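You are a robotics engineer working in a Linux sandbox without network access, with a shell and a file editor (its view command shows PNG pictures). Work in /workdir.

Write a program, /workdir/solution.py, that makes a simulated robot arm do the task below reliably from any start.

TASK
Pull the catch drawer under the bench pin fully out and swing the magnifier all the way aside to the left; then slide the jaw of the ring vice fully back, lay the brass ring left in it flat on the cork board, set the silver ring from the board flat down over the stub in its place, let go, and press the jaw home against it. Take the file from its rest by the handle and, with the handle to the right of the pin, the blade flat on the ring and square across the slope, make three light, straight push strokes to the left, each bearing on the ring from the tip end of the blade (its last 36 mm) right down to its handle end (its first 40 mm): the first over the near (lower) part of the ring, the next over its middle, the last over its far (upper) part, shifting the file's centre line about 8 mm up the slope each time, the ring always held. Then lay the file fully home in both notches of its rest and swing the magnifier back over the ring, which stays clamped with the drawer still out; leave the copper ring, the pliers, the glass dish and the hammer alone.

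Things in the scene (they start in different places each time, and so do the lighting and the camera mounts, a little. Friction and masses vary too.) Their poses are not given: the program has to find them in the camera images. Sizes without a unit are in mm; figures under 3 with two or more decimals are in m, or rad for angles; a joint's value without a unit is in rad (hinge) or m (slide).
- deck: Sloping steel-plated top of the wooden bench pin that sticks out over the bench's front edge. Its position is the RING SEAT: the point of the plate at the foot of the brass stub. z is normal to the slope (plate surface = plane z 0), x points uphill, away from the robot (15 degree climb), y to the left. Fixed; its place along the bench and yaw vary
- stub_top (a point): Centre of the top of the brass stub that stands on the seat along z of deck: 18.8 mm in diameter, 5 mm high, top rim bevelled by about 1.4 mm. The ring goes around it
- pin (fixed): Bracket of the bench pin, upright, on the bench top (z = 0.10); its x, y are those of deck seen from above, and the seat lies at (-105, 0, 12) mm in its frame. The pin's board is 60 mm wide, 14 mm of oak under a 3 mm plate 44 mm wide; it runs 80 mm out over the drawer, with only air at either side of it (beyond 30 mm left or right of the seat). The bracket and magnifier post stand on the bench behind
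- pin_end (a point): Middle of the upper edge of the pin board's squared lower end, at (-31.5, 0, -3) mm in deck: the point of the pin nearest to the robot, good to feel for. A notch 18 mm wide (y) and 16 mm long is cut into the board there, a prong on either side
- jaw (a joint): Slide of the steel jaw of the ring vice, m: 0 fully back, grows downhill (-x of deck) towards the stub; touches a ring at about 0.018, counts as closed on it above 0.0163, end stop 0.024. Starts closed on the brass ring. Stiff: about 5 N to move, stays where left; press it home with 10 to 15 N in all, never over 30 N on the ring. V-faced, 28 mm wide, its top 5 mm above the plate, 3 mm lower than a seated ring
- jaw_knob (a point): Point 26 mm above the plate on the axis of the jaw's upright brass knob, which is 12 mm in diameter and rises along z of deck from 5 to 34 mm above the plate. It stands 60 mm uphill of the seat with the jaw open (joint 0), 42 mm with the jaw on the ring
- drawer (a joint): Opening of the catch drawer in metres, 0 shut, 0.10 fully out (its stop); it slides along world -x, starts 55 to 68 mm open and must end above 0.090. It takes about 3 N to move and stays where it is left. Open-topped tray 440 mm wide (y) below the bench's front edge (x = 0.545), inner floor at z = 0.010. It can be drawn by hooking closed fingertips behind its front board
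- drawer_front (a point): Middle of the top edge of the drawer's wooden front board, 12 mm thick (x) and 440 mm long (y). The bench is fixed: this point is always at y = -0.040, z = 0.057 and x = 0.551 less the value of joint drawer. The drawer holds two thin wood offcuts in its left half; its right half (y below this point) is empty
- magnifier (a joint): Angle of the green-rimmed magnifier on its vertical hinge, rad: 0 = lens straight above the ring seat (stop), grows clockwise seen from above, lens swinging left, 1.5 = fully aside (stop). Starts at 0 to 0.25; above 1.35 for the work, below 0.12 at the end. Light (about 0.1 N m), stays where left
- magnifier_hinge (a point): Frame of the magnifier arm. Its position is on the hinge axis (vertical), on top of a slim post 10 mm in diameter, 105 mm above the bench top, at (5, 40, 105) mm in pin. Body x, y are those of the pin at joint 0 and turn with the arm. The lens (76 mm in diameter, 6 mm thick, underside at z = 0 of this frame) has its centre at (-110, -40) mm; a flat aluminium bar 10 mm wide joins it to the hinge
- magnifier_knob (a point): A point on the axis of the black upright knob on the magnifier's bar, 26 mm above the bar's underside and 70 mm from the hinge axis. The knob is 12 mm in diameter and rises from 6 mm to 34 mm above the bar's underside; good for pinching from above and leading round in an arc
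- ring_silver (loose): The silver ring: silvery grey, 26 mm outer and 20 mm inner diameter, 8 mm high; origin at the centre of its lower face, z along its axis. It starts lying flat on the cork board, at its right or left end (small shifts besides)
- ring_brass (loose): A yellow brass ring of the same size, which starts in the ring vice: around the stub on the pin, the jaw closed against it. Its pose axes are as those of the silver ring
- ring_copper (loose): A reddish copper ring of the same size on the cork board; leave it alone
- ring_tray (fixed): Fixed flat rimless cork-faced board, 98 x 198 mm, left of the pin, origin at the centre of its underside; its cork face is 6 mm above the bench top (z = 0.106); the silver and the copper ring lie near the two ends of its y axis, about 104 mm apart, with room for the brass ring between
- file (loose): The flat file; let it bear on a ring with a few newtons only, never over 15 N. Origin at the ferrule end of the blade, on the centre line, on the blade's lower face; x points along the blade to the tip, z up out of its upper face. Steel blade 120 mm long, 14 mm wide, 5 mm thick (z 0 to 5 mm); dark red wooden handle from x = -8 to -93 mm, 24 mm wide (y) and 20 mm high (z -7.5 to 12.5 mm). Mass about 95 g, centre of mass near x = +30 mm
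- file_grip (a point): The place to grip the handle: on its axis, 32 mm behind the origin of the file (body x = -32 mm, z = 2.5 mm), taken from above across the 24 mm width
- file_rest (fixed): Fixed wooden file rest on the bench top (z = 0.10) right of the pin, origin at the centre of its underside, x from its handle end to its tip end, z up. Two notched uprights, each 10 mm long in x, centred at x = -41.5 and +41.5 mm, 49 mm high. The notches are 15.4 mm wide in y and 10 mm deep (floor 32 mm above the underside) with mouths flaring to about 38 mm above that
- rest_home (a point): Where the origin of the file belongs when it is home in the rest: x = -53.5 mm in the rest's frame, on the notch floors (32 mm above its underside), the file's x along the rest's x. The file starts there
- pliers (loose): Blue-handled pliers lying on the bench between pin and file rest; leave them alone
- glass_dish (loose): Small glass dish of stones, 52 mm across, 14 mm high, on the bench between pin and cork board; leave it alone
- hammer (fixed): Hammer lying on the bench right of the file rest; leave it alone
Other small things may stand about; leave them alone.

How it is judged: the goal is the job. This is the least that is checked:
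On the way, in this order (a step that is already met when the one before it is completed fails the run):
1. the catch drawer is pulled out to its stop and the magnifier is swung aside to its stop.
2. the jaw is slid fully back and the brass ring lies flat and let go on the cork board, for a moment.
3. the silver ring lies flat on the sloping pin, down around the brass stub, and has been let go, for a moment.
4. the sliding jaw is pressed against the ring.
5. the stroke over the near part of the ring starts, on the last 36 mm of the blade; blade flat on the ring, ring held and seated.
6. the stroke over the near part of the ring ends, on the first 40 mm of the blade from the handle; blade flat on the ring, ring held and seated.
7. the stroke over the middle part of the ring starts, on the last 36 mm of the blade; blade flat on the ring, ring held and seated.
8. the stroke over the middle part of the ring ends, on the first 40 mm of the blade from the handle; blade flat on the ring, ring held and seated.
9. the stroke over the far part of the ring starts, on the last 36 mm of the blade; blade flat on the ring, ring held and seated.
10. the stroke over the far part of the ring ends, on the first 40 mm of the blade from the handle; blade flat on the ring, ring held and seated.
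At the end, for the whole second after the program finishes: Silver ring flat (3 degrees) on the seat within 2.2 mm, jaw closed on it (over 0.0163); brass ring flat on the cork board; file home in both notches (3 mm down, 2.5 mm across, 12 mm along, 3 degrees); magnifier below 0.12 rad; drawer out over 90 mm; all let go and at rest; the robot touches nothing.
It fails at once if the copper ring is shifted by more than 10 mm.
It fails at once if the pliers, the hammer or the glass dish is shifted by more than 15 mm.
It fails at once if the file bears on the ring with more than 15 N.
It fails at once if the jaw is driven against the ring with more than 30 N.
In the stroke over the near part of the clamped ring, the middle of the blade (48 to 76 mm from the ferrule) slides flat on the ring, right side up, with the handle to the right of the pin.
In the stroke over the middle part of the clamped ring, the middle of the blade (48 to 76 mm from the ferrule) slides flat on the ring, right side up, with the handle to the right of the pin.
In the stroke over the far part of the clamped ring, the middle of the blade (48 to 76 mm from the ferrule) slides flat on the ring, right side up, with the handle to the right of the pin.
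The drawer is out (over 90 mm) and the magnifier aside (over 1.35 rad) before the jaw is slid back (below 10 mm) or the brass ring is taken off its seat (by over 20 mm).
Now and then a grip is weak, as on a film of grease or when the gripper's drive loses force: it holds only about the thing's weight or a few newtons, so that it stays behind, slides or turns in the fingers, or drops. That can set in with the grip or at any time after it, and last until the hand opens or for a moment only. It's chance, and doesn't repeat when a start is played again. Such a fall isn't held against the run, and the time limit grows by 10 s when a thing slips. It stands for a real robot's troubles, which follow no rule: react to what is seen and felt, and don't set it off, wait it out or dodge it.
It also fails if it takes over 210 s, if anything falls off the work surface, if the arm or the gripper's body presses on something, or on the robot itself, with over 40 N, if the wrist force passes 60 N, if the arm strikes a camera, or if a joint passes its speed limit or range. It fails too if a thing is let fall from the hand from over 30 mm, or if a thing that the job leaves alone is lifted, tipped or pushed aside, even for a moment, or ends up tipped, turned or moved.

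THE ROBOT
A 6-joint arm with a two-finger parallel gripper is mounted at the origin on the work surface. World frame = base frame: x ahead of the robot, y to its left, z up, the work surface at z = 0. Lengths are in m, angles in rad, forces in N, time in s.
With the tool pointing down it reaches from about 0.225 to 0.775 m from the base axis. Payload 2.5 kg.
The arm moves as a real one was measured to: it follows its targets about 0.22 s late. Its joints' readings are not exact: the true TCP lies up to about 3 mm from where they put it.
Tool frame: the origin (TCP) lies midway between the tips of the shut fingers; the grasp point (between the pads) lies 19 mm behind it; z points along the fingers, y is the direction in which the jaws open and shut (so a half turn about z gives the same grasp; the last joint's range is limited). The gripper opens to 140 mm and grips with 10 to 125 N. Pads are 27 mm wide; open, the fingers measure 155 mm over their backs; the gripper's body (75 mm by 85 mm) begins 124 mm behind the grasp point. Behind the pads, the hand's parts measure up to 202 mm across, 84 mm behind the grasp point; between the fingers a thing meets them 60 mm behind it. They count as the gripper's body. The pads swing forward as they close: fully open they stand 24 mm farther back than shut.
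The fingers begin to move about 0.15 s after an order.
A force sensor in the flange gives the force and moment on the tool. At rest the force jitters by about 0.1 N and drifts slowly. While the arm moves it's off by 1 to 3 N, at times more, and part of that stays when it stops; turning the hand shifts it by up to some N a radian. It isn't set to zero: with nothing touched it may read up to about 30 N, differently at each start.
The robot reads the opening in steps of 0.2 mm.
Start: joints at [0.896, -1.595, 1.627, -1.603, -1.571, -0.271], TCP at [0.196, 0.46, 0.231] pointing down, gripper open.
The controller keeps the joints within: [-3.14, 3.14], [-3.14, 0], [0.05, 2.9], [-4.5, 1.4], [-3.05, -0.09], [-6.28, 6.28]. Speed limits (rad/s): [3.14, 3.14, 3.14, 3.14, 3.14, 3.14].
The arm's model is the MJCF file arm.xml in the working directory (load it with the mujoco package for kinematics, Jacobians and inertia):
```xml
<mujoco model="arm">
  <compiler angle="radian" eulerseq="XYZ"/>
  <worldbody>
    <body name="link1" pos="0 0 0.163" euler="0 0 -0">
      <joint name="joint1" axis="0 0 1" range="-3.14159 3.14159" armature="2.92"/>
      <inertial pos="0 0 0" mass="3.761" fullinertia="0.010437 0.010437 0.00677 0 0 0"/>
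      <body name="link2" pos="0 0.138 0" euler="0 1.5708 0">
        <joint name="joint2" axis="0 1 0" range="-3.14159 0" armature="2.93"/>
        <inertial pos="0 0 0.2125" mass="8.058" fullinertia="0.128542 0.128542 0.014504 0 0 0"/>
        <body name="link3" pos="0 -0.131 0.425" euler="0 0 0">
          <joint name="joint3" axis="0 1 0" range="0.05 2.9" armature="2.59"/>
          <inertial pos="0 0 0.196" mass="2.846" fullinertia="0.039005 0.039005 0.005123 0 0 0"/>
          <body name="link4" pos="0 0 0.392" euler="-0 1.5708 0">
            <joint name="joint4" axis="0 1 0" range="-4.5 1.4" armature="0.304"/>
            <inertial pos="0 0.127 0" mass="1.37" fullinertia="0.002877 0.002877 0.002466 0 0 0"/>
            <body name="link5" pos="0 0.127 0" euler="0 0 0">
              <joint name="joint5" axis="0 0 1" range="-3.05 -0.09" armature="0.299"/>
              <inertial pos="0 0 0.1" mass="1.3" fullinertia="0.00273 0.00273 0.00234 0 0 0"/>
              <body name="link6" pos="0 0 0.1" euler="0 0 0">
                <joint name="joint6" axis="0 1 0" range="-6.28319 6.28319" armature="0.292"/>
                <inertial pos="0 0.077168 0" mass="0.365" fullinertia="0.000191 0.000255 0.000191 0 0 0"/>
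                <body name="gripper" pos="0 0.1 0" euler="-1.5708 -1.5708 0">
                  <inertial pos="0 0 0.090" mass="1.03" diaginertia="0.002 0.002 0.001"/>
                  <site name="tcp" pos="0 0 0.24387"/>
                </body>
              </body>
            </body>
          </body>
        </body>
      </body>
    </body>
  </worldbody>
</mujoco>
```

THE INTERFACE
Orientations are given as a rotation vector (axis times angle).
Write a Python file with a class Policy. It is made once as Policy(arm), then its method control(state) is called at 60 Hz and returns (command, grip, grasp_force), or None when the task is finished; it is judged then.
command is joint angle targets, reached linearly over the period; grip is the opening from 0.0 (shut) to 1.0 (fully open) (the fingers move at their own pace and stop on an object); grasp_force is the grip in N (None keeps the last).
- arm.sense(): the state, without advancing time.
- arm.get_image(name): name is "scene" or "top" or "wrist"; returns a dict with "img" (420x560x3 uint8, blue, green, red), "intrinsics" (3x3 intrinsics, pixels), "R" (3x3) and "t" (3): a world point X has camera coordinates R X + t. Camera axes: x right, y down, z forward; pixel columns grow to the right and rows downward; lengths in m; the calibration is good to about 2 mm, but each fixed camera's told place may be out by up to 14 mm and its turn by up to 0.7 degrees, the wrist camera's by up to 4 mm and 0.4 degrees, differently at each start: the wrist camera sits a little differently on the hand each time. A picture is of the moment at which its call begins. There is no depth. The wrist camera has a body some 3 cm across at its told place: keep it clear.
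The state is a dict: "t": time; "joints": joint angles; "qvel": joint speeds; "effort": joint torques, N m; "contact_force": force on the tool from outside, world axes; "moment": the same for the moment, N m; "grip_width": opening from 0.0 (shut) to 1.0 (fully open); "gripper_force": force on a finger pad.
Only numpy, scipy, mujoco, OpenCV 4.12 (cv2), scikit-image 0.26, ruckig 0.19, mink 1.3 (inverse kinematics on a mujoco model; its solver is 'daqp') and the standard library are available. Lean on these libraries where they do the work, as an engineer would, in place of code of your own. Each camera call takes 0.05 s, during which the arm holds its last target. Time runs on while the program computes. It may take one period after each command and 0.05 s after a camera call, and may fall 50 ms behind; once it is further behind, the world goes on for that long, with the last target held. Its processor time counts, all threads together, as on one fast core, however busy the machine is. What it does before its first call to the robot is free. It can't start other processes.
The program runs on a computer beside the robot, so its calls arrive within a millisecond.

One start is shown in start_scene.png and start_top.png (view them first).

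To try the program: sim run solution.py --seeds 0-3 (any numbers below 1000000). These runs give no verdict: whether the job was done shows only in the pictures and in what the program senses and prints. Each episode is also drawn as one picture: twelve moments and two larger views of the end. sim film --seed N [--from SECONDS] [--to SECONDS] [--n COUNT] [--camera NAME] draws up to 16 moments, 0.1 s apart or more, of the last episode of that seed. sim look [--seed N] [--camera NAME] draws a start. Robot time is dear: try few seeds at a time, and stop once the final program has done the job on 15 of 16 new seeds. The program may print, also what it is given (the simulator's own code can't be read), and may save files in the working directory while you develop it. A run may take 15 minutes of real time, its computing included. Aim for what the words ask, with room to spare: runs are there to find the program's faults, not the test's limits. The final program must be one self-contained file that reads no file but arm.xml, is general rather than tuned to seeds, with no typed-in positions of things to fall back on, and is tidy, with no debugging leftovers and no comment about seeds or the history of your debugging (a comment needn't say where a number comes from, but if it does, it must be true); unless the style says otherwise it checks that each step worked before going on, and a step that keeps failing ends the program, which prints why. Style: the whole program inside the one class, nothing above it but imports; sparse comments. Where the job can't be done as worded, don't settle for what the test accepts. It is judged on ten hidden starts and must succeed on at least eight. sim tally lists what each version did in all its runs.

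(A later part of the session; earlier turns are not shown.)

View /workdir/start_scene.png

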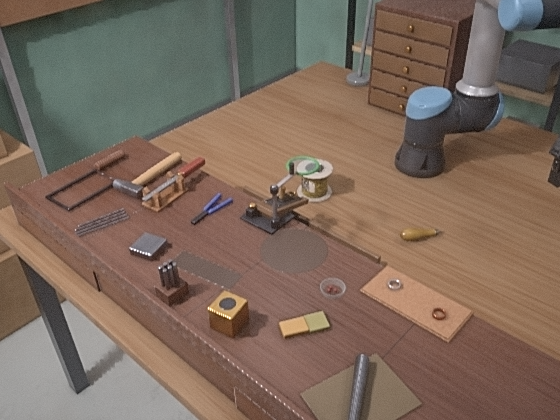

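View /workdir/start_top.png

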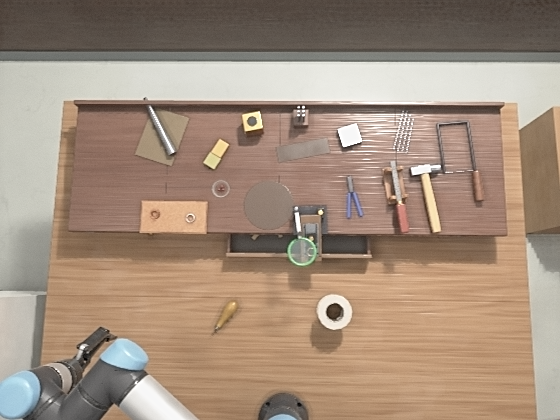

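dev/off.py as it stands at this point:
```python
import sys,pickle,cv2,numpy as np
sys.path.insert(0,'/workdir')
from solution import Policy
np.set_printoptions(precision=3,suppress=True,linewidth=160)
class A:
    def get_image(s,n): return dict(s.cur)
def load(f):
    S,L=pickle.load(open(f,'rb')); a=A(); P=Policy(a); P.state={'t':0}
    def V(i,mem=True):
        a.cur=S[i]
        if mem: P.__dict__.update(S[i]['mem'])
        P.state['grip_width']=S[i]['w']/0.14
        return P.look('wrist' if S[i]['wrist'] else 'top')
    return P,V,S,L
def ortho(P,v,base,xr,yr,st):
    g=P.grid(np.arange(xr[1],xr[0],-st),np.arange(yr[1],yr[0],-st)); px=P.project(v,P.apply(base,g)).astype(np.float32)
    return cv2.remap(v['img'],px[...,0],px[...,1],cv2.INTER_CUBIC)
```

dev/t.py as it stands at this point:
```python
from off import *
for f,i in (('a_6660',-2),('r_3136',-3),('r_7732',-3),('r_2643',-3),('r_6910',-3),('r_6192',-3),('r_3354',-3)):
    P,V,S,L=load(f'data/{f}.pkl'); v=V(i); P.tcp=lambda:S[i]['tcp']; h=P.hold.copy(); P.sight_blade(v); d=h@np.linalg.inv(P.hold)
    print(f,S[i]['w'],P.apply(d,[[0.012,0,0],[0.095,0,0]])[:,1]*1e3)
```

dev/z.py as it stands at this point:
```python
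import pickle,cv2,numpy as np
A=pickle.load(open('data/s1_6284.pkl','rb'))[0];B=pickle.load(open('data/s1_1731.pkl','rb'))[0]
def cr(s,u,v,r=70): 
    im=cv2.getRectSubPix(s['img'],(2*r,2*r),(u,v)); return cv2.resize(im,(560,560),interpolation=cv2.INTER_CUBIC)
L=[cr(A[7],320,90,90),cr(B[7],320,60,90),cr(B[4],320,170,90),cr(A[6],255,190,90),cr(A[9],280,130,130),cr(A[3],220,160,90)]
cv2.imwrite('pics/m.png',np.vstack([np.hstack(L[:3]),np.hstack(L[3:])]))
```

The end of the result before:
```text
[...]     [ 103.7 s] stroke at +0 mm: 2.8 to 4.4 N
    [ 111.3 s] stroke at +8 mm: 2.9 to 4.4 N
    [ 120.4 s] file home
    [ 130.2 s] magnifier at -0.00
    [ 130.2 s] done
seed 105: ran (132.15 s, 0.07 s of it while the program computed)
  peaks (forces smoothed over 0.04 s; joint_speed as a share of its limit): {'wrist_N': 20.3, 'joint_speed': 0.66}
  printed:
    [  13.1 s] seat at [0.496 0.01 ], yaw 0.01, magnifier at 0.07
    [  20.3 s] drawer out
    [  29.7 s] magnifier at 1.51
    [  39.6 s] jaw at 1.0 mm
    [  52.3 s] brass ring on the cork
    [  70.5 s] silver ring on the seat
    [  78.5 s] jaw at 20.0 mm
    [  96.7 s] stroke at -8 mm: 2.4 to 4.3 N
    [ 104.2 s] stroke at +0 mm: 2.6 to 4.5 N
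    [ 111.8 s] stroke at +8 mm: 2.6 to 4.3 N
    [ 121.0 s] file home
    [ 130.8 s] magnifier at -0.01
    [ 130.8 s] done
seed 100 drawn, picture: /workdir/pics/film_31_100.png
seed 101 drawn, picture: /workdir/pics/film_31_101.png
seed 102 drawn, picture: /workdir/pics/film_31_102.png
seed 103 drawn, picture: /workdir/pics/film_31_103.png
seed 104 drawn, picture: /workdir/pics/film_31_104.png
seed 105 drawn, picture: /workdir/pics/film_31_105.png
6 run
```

```bash
cd /workdir; sim film --seed 102 --from 107 --to 128 --n 16 --camera wrist; cat > dev/t.py <<'E'
from off import *
for f in ('r_3136','r_7732','r_2643','r_6910','r_6192','r_3354'):
    P,V,S,L=load(f'data/{f}.pkl'); V(-1); x,z=P.deck[:3,0],P.deck[:3,2]
    F=np.stack([np.convolve(L[:,7+k],np.ones(3)/3,'same') for k in range(3)],1)
    j=np.nonzero((L[:,0]>66)&(L[:,0]<80)&(L[:,14]>30)&(L[:,13]<0.1))[0]; f0=F[j[0]-25:j[0]-5].mean(0)
    print(f,'jaw press peak %.1f'%((F[j[10:]]-f0)@x).max())
E
python dev/t.py
```

View /workdir/pics/film_31_102.png

```text
picture: /workdir/pics/part_3_102.png
r_3136 jaw press peak 12.4
r_7732 jaw press peak 12.5
r_2643 jaw press peak 12.3
r_6910 jaw press peak 12.2
r_6192 jaw press peak 12.1
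r_3354 jaw press peak 12.2
```

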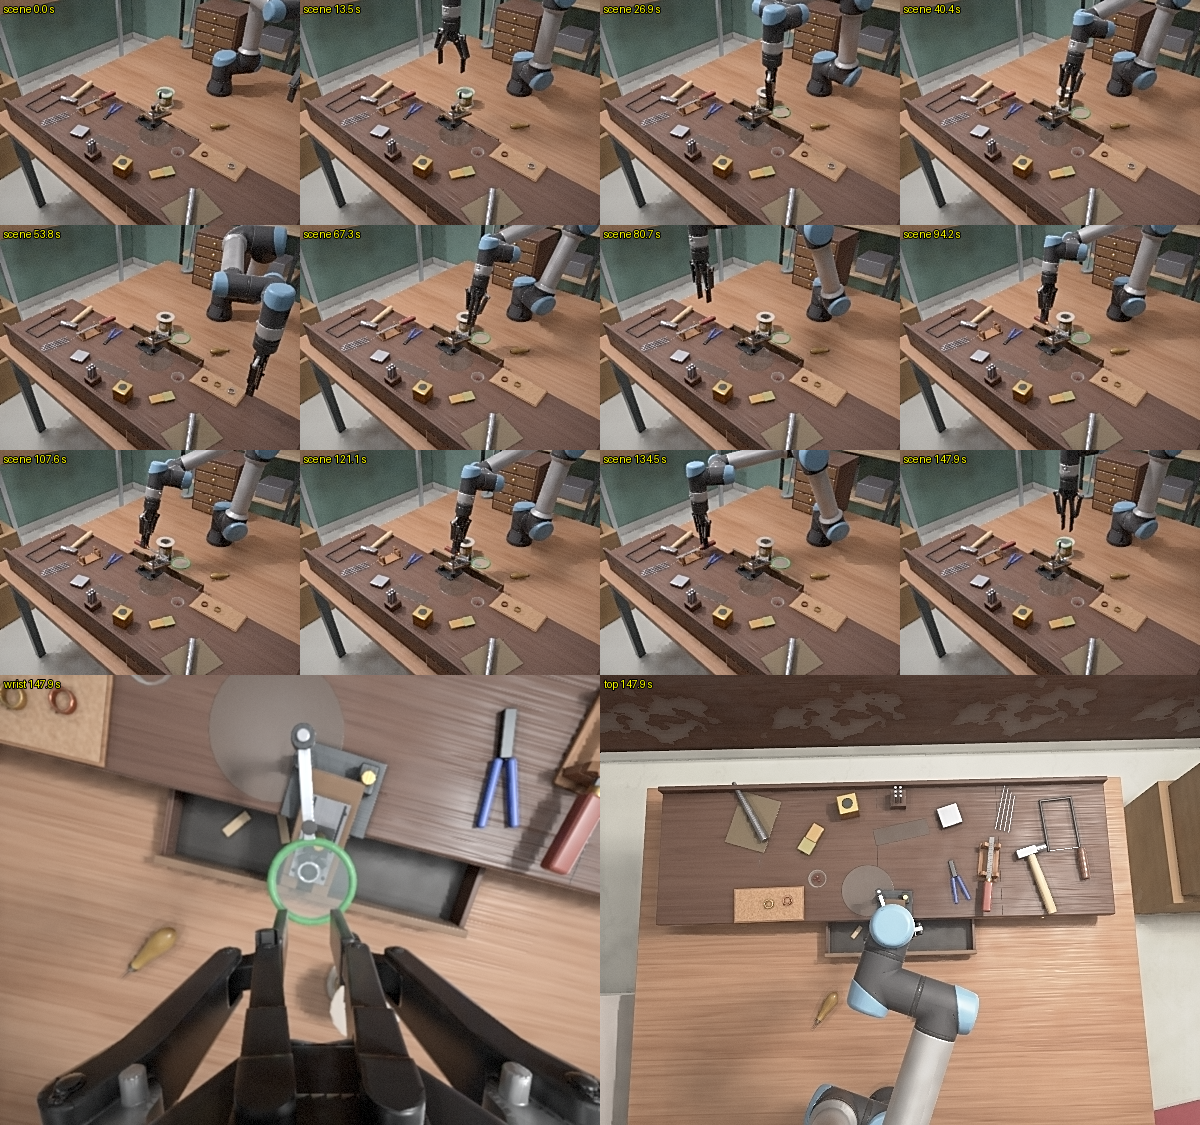

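View /workdir/pics/part_3_102.png

```bash
cd /workdir; sim run solution.py --seeds 106-110; sim run solution.py --seeds 111-115
```

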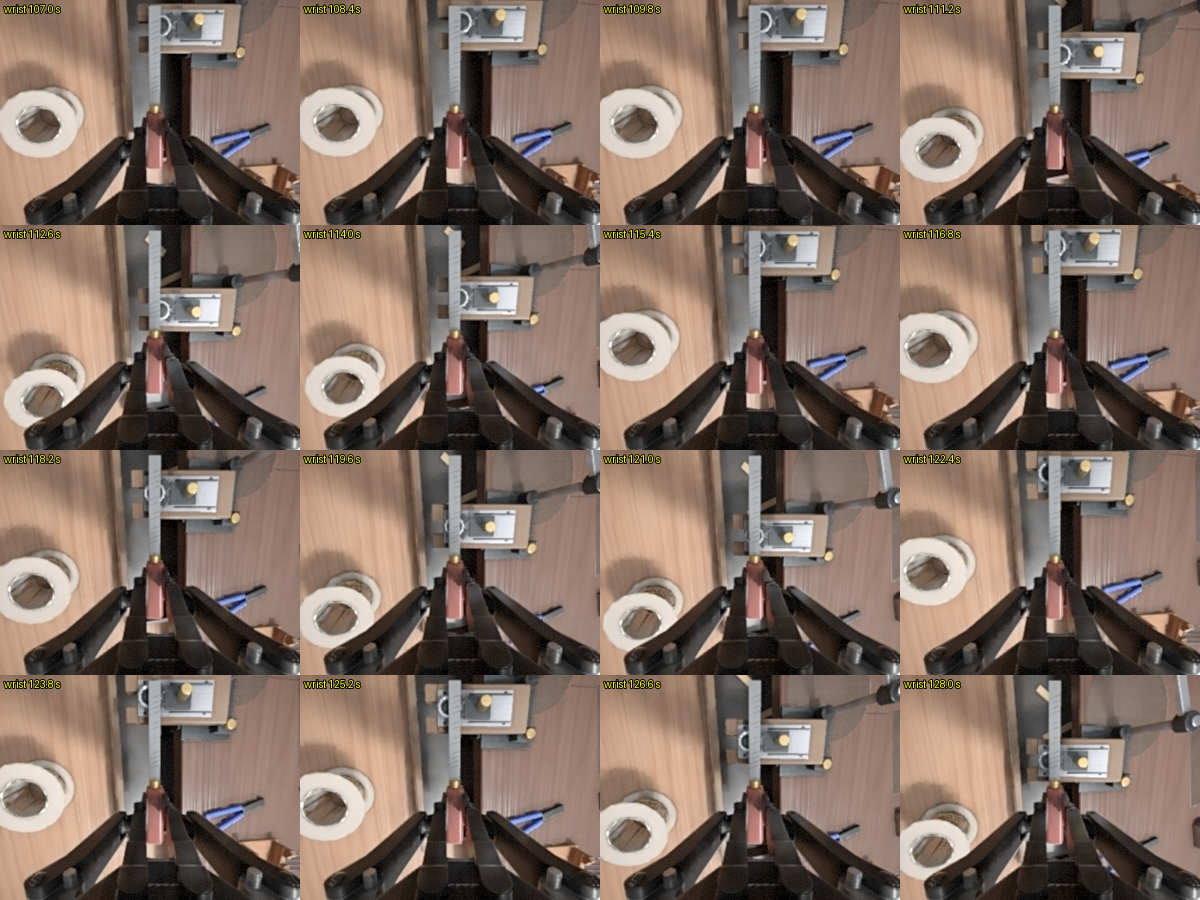

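```text
seed 106: ran (130.65 s, 0.07 s of it while the program computed)
  peaks (forces smoothed over 0.04 s; joint_speed as a share of its limit): {'wrist_N': 19.89, 'joint_speed': 0.65}
  printed:
    [  13.2 s] seat at [ 0.497 -0.084], yaw -0.00, magnifier at 0.23
    [  20.1 s] drawer out
    [  29.2 s] magnifier at 1.51
    [  39.1 s] jaw at 1.0 mm
    [  51.2 s] brass ring on the cork
    [  69.6 s] silver ring on the seat
    [  77.8 s] jaw at 19.4 mm
    [  95.5 s] stroke at -8 mm: 2.8 to 4.3 N
    [ 103.1 s] stroke at +0 mm: 2.6 to 4.2 N
    [ 110.7 s] stroke at +8 mm: 2.6 to 4.1 N
    [ 119.8 s] file home
    [ 129.3 s] magnifier at -0.00
    [ 129.3 s] done
seed 107: ran (139.77 s, 0.17 s of it while the program computed)
  peaks (forces smoothed over 0.04 s; joint_speed as a share of its limit): {'wrist_N': 19.38, 'joint_speed': 0.69}
  printed:
    [  13.1 s] seat at [ 0.496 -0.046], yaw 0.06, magnifier at 0.06
    [  20.1 s] drawer out
    [  29.5 s] magnifier at 1.51
    [  39.3 s] jaw at 1.0 mm
    [  52.1 s] brass ring on the cork
    [  70.1 s] silver ring on the seat
    [  78.2 s] jaw at 19.8 mm
    [  85.6 s] file: the grip has gone weak
    [ 104.3 s] stroke at -8 mm: 2.9 to 4.4 N
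    [ 112.0 s] stroke at +0 mm: 2.5 to 4.5 N
    [ 119.7 s] stroke at +8 mm: 3.0 to 4.3 N
    [ 128.7 s] file home
    [ 138.4 s] magnifier at -0.00
    [ 138.4 s] done
seed 108: ran (131.53 s, 0.07 s of it while the program computed)
  peaks (forces smoothed over 0.04 s; joint_speed as a share of its limit): {'wrist_N': 19.68, 'joint_speed': 0.69}
  printed:
    [  13.1 s] seat at [ 0.497 -0.023], yaw -0.02, magnifier at 0.10
    [  20.1 s] drawer out
    [  29.4 s] magnifier at 1.51
    [  39.4 s] jaw at 0.6 mm
    [  52.0 s] brass ring on the cork
    [  70.0 s] silver ring on the seat
    [  78.0 s] jaw at 20.0 mm
    [  96.0 s] stroke at -8 mm: 2.4 to 4.4 N
    [ 103.6 s] stroke at +0 mm: 2.9 to 4.3 N
    [ 111.2 s] stroke at +8 mm: 2.9 to 4.4 N
    [ 120.5 s] file home
    [ 130.2 s] magnifier at -0.00
    [ 130.2 s] done
seed 109: ran (132.38 s, 0.07 s of it while the program computed)
  peaks (forces smoothed over 0.04 s; joint_speed as a share of its limit): {'wrist_N': 18.31, 'joint_speed': 0.66}
  printed:
    [  12.9 s] seat at [ 0.495 -0.001], yaw -0.03, magnifier at 0.09
    [  20.1 s] drawer out
    [  29.5 s] magnifier at 1.51
    [  39.3 s] jaw at 1.2 mm
    [  52.0 s] brass ring on the cork
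    [  70.2 s] silver ring on the seat
    [  78.4 s] jaw at 20.0 mm
    [  97.1 s] stroke at -8 mm: 2.8 to 4.5 N
    [ 104.7 s] stroke at +0 mm: 2.7 to 4.5 N
    [ 112.3 s] stroke at +8 mm: 2.9 to 4.2 N
    [ 121.3 s] file home
    [ 131.0 s] magnifier at -0.00
    [ 131.0 s] done
seed 110: ran (131.42 s, 0.07 s of it while the program computed)
  peaks (forces smoothed over 0.04 s; joint_speed as a share of its limit): {'wrist_N': 19.47, 'joint_speed': 0.65}
  printed:
    [  13.1 s] seat at [ 0.497 -0.037], yaw -0.00, magnifier at 0.22
    [  20.1 s] drawer out
    [  29.3 s] magnifier at 1.50
    [  39.1 s] jaw at 1.0 mm
    [  52.0 s] brass ring on the cork
    [  70.2 s] silver ring on the seat
    [  78.3 s] jaw at 20.0 mm
    [  96.3 s] stroke at -8 mm: 2.7 to 4.1 N
    [ 103.8 s] stroke at +0 mm: 2.5 to 4.3 N
    [ 111.3 s] stroke at +8 mm: 2.8 to 4.2 N
    [ 120.3 s] file home
    [ 130.1 s] magnifier at 0.00
    [ 130.1 s] done
seed 106 drawn, picture: /workdir/pics/film_36_106.png
seed 107 drawn, picture: /workdir/pics/film_36_107.png
seed 108 drawn, picture: /workdir/pics/film_36_108.png
seed 109 drawn, picture: /workdir/pics/film_36_109.png
seed 110 drawn, picture: /workdir/pics/film_36_110.png
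5 run
seed 111: ran (131.38 s, 0.08 s of it while the program computed)
  peaks (forces smoothed over 0.04 s; joint_speed as a share of its limit): {'wrist_N': 18.45, 'joint_speed': 0.68}
  printed:
    [  13.2 s] seat at [ 0.492 -0.075], yaw 0.03, magnifier at 0.13
    [  20.2 s] drawer out
    [  29.3 s] magnifier at 1.50
    [  39.3 s] jaw at 0.8 mm
    [  52.1 s] brass ring on the cork
    [  70.2 s] silver ring on the seat
    [  78.3 s] jaw at 20.0 mm
    [  96.3 s] stroke at -8 mm: 2.7 to 4.2 N
    [ 103.8 s] stroke at +0 mm: 2.8 to 4.2 N
    [ 111.3 s] stroke at +8 mm: 2.8 to 4.2 N
    [ 120.4 s] file home
    [ 130.0 s] magnifier at 0.00
    [ 130.0 s] done
seed 112: ran (163.89 s, 0.14 s of it while the program computed)
  peaks (forces smoothed over 0.04 s; joint_speed as a share of its limit): {'wrist_N': 19.28, 'joint_speed': 0.69}
  printed:
    [  13.1 s] seat at [0.493 0.006], yaw -0.09, magnifier at 0.05
    [  20.2 s] drawer out
    [  29.6 s] magnifier at 1.51
    [  39.4 s] jaw at 1.4 mm
    [  52.1 s] brass ring on the cork
    [  70.0 s] silver ring on the seat
    [  78.2 s] jaw at 20.4 mm
    [  86.2 s] file: it has moved in the fingers
    [  96.7 s] file: it has moved in the fingers
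    [ 129.2 s] stroke at -8 mm: 2.4 to 4.4 N
    [ 136.5 s] stroke at +0 mm: 2.7 to 4.3 N
    [ 143.8 s] stroke at +8 mm: 3.0 to 4.3 N
    [ 152.8 s] file home
    [ 162.5 s] magnifier at -0.01
    [ 162.5 s] done
seed 113: ran (156.91 s, 0.16 s of it while the program computed)
  peaks (forces smoothed over 0.04 s; joint_speed as a share of its limit): {'wrist_N': 18.71, 'joint_speed': 0.66}
  printed:
    [  13.2 s] seat at [ 0.492 -0.076], yaw 0.03, magnifier at 0.25
    [  20.2 s] drawer out
    [  29.3 s] magnifier at 1.51
    [  39.3 s] jaw at 0.6 mm
    [  52.2 s] brass ring on the cork
    [  70.9 s] silver ring on the seat
    [  78.9 s] jaw at 19.4 mm
    [  88.9 s] file: the grip has gone weak
    [ 122.3 s] stroke at -8 mm: 2.3 to 4.7 N
    [ 129.8 s] stroke at +0 mm: 2.8 to 4.8 N
    [ 137.2 s] stroke at +8 mm: 2.9 to 4.4 N
    [ 146.1 s] file home
    [ 155.6 s] magnifier at -0.00
    [ 155.6 s] done
seed 114: ran (139.51 s, 0.12 s of it while the program computed)
  peaks (forces smoothed over 0.04 s; joint_speed as a share of its limit): {'wrist_N': 19.61, 'joint_speed': 0.66}
  printed:
    [  13.1 s] seat at [ 0.496 -0.079], yaw 0.05, magnifier at 0.25
    [  20.1 s] drawer out
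    [  29.1 s] magnifier at 1.50
    [  38.9 s] jaw at 1.8 mm
    [  51.8 s] brass ring on the cork
    [  70.2 s] silver ring on the seat
    [  78.6 s] jaw at 20.2 mm
    [  86.1 s] file: the grip has gone weak
    [ 104.5 s] stroke at -8 mm: 2.5 to 4.0 N
    [ 111.9 s] stroke at +0 mm: 2.6 to 4.1 N
    [ 119.3 s] stroke at +8 mm: 2.6 to 4.4 N
    [ 128.5 s] file home
    [ 138.2 s] magnifier at -0.00
    [ 138.2 s] done
seed 115: ran (131.87 s, 0.07 s of it while the program computed)
  peaks (forces smoothed over 0.04 s; joint_speed as a share of its limit): {'wrist_N': 18.75, 'joint_speed': 0.71}
  printed:
    [  13.1 s] seat at [ 0.497 -0.035], yaw 0.07, magnifier at 0.10
    [  20.1 s] drawer out
    [  29.4 s] magnifier at 1.50
    [  39.5 s] jaw at 0.8 mm
    [  52.3 s] brass ring on the cork
    [  70.4 s] silver ring on the seat
    [  78.5 s] jaw at 19.2 mm
    [  96.4 s] stroke at -8 mm: 2.2 to 4.3 N
    [ 104.0 s] stroke at +0 mm: 2.9 to 4.4 N
    [ 111.6 s] stroke at +8 mm: 2.8 to 4.4 N
    [ 120.9 s] file home
    [ 130.5 s] magnifier at 0.00
    [ 130.5 s] done
seed 111 drawn, picture: /workdir/pics/film_41_111.png
seed 112 drawn, picture: /workdir/pics/film_41_112.png
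seed 113 drawn, picture: /workdir/pics/film_41_113.png
seed 114 drawn, picture: /workdir/pics/film_41_114.png
seed 115 drawn, picture: /workdir/pics/film_41_115.png
5 run
```

```bash
cd /workdir; python - <<'E'
import cv2,glob,numpy as np
T=[]
for s in range(100,116):
    im=cv2.imread(sorted(glob.glob(f'pics/film_*_{s}.png'))[-1]); a=cv2.resize(im[800:960,690:1110],(560,213),interpolation=cv2.INTER_CUBIC); b=cv2.resize(im[810:930,250:370],(213,213),interpolation=cv2.INTER_CUBIC)
    t=np.hstack([a,b]); cv2.putText(t,str(s),(4,18),0,0.6,(0,255,255),2); T.append(t)
cv2.imwrite('pics/m.png',np.vstack([np.hstack(T[i:i+2]) for i in range(0,16,2)]))
E
sim film --seed 112 --from 94 --to 109 --n 12; sim film --seed 113 --from 87.5 --to 101 --n 12; sim tally; cp pics/part_*_112.png pics/a.png; python -c "
import cv2,glob,numpy as np
cv2.imwrite('pics/a.png',np.vstack([cv2.imread(glob.glob('pics/part_*_%d.png'%s)[0]) for s in (112,113)]))"
```

View /workdir/pics/m.png

View /workdir/pics/a.png

```text
picture: /workdir/pics/part_4_112.png
picture: /workdir/pics/part_5_113.png
versions 1-3: 7 runs
version 4, dev/_run.py: 1 runs, on seeds 5; peak wrist force 20 N, highest fall 0 mm, largest shift of a thing to be left alone 0 mm
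version 5, dev/_run.py: 4 runs, on seeds 6-9; peak wrist force 70 N, highest fall 0 mm, largest shift of a thing to be left alone 0 mm
version 6, dev/_run.py: 2 runs, on seeds 7,9; peak wrist force 19 N, highest fall 0 mm, largest shift of a thing to be left alone 0 mm
version 7, dev/_a.py: 1 runs, on seeds 10; peak wrist force 30 N, highest fall 0 mm, largest shift of a thing to be left alone 0 mm
version 8, dev/_b.py: 1 runs, on seeds 11; peak wrist force 19 N, highest fall 93 mm, largest shift of a thing to be left alone 0 mm
version 9, dev/_b.py: 1 runs, on seeds 12; peak wrist force 19 N, highest fall 36 mm, largest shift of a thing to be left alone 0 mm
version 10, dev/_run.py: 4 runs, on seeds 13-16; peak wrist force 20 N, highest fall 0 mm, largest shift of a thing to be left alone 0 mm
version 11, dev/_b.py: 1 runs, on seeds 12; peak wrist force 19 N, highest fall 11 mm, largest shift of a thing to be left alone 0 mm
version 12, dev/_a.py: 1 runs, on seeds 17; peak wrist force 15 N, highest fall 20 mm, largest shift of a thing to be left alone 0 mm
version 13, dev/_b.py: 1 runs, on seeds 12; peak wrist force 19 N, highest fall 99 mm, largest shift of a thing to be left alone 0 mm
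version 14, dev/_a.py: 1 runs, on seeds 18; peak wrist force 15 N, highest fall 2 mm, largest shift of a thing to be left alone 0 mm
version 15, solution.py as it stands: 16 runs, on seeds 100-115; peak wrist force 21 N, highest fall 1 mm, largest shift of a thing to be left alone 0 mm
```

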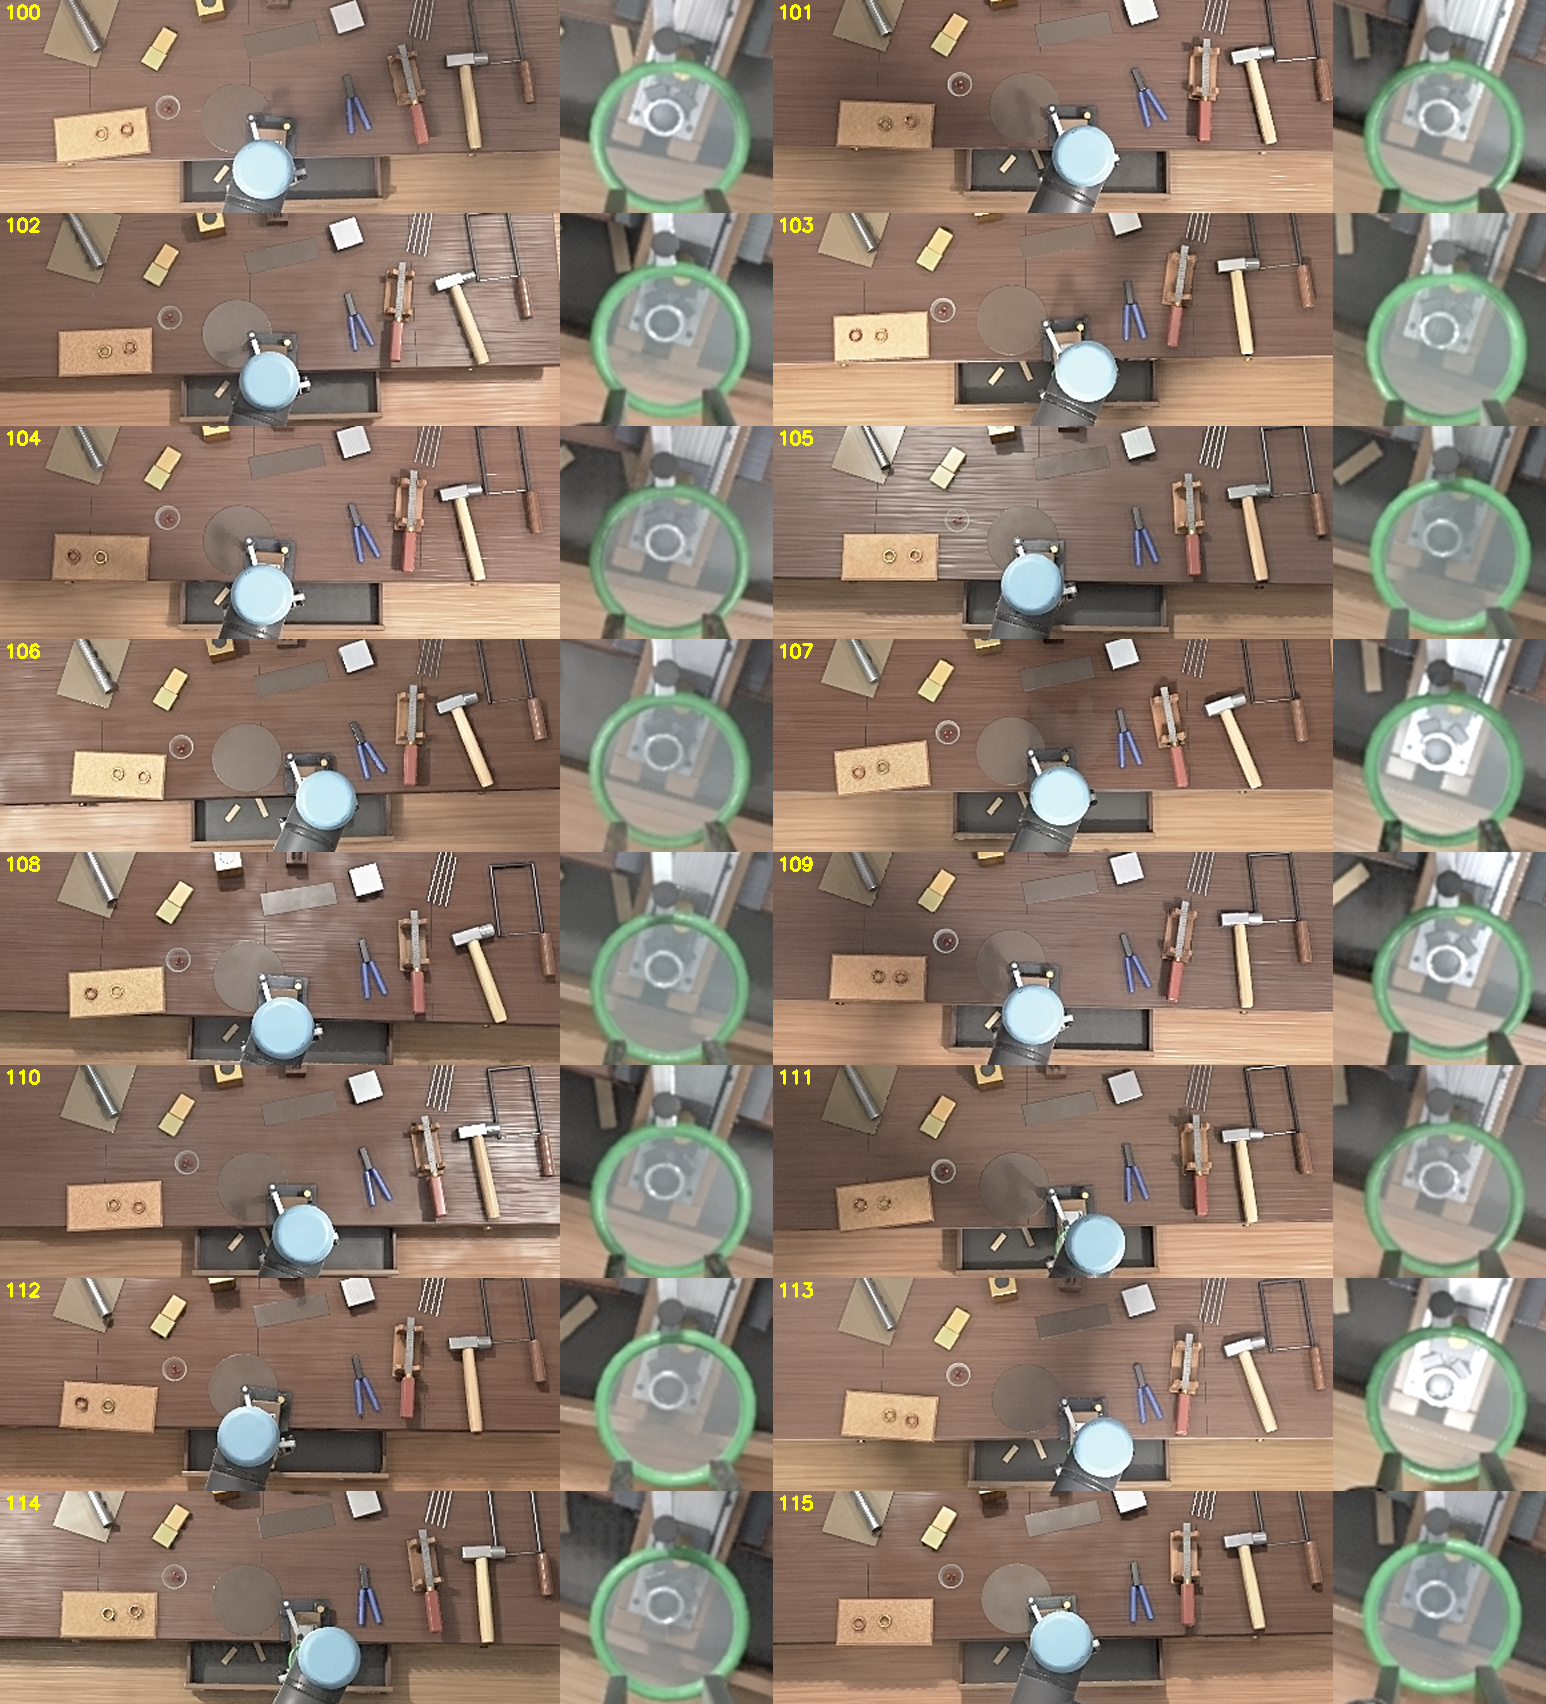

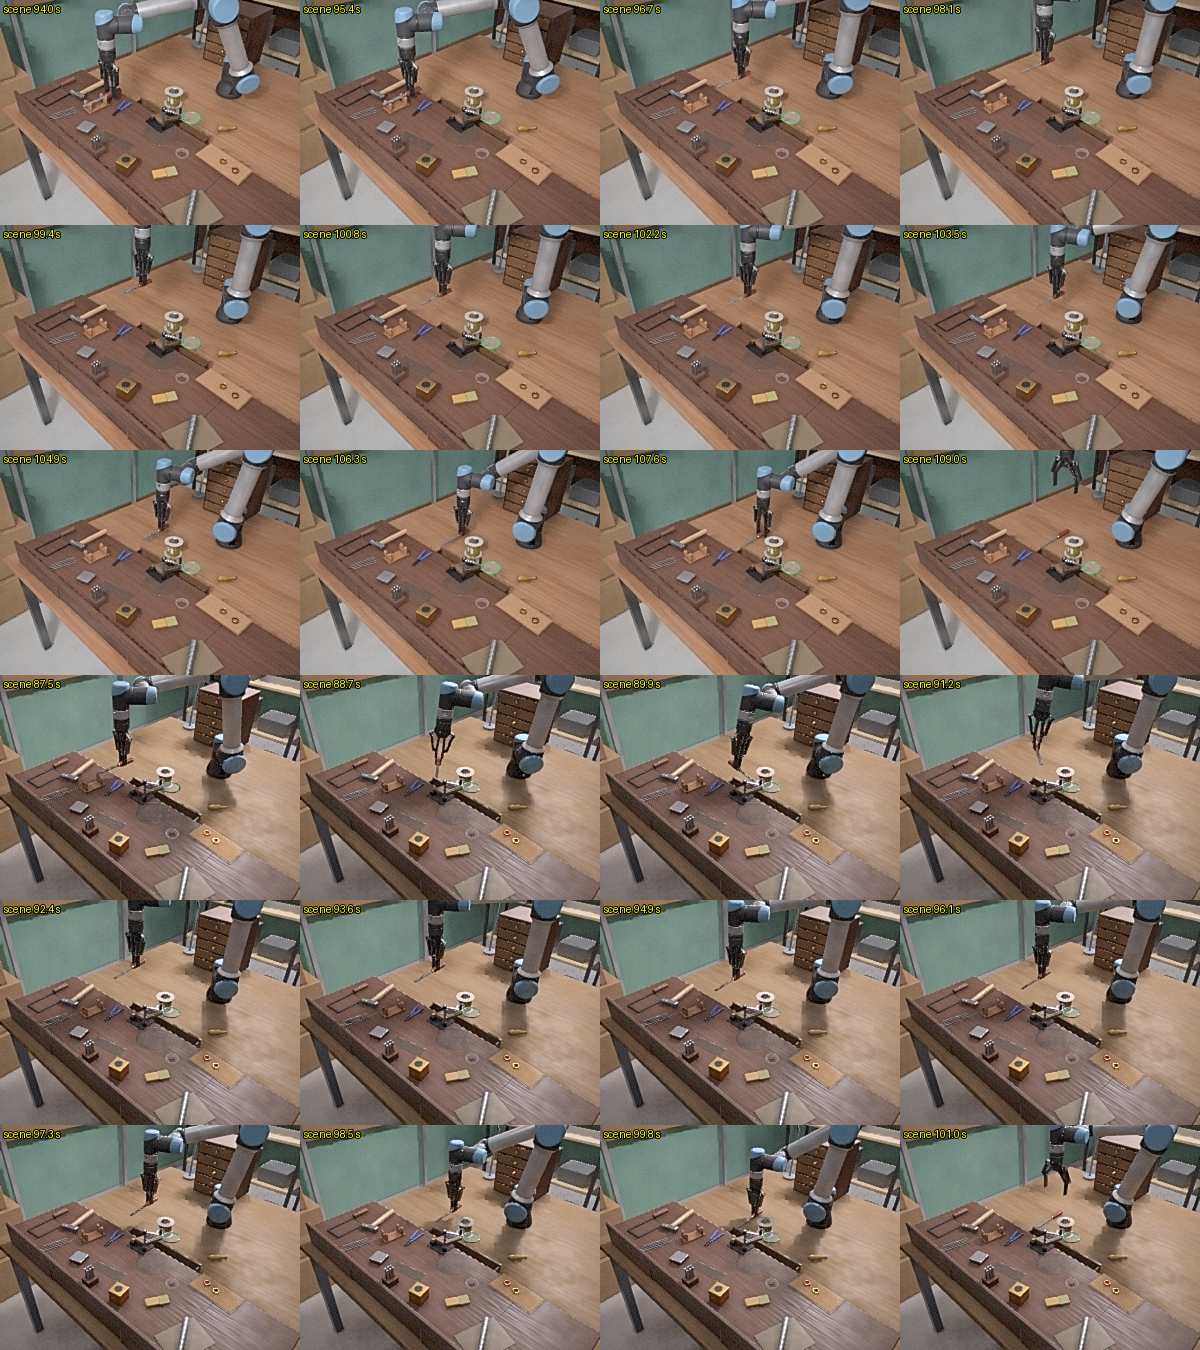

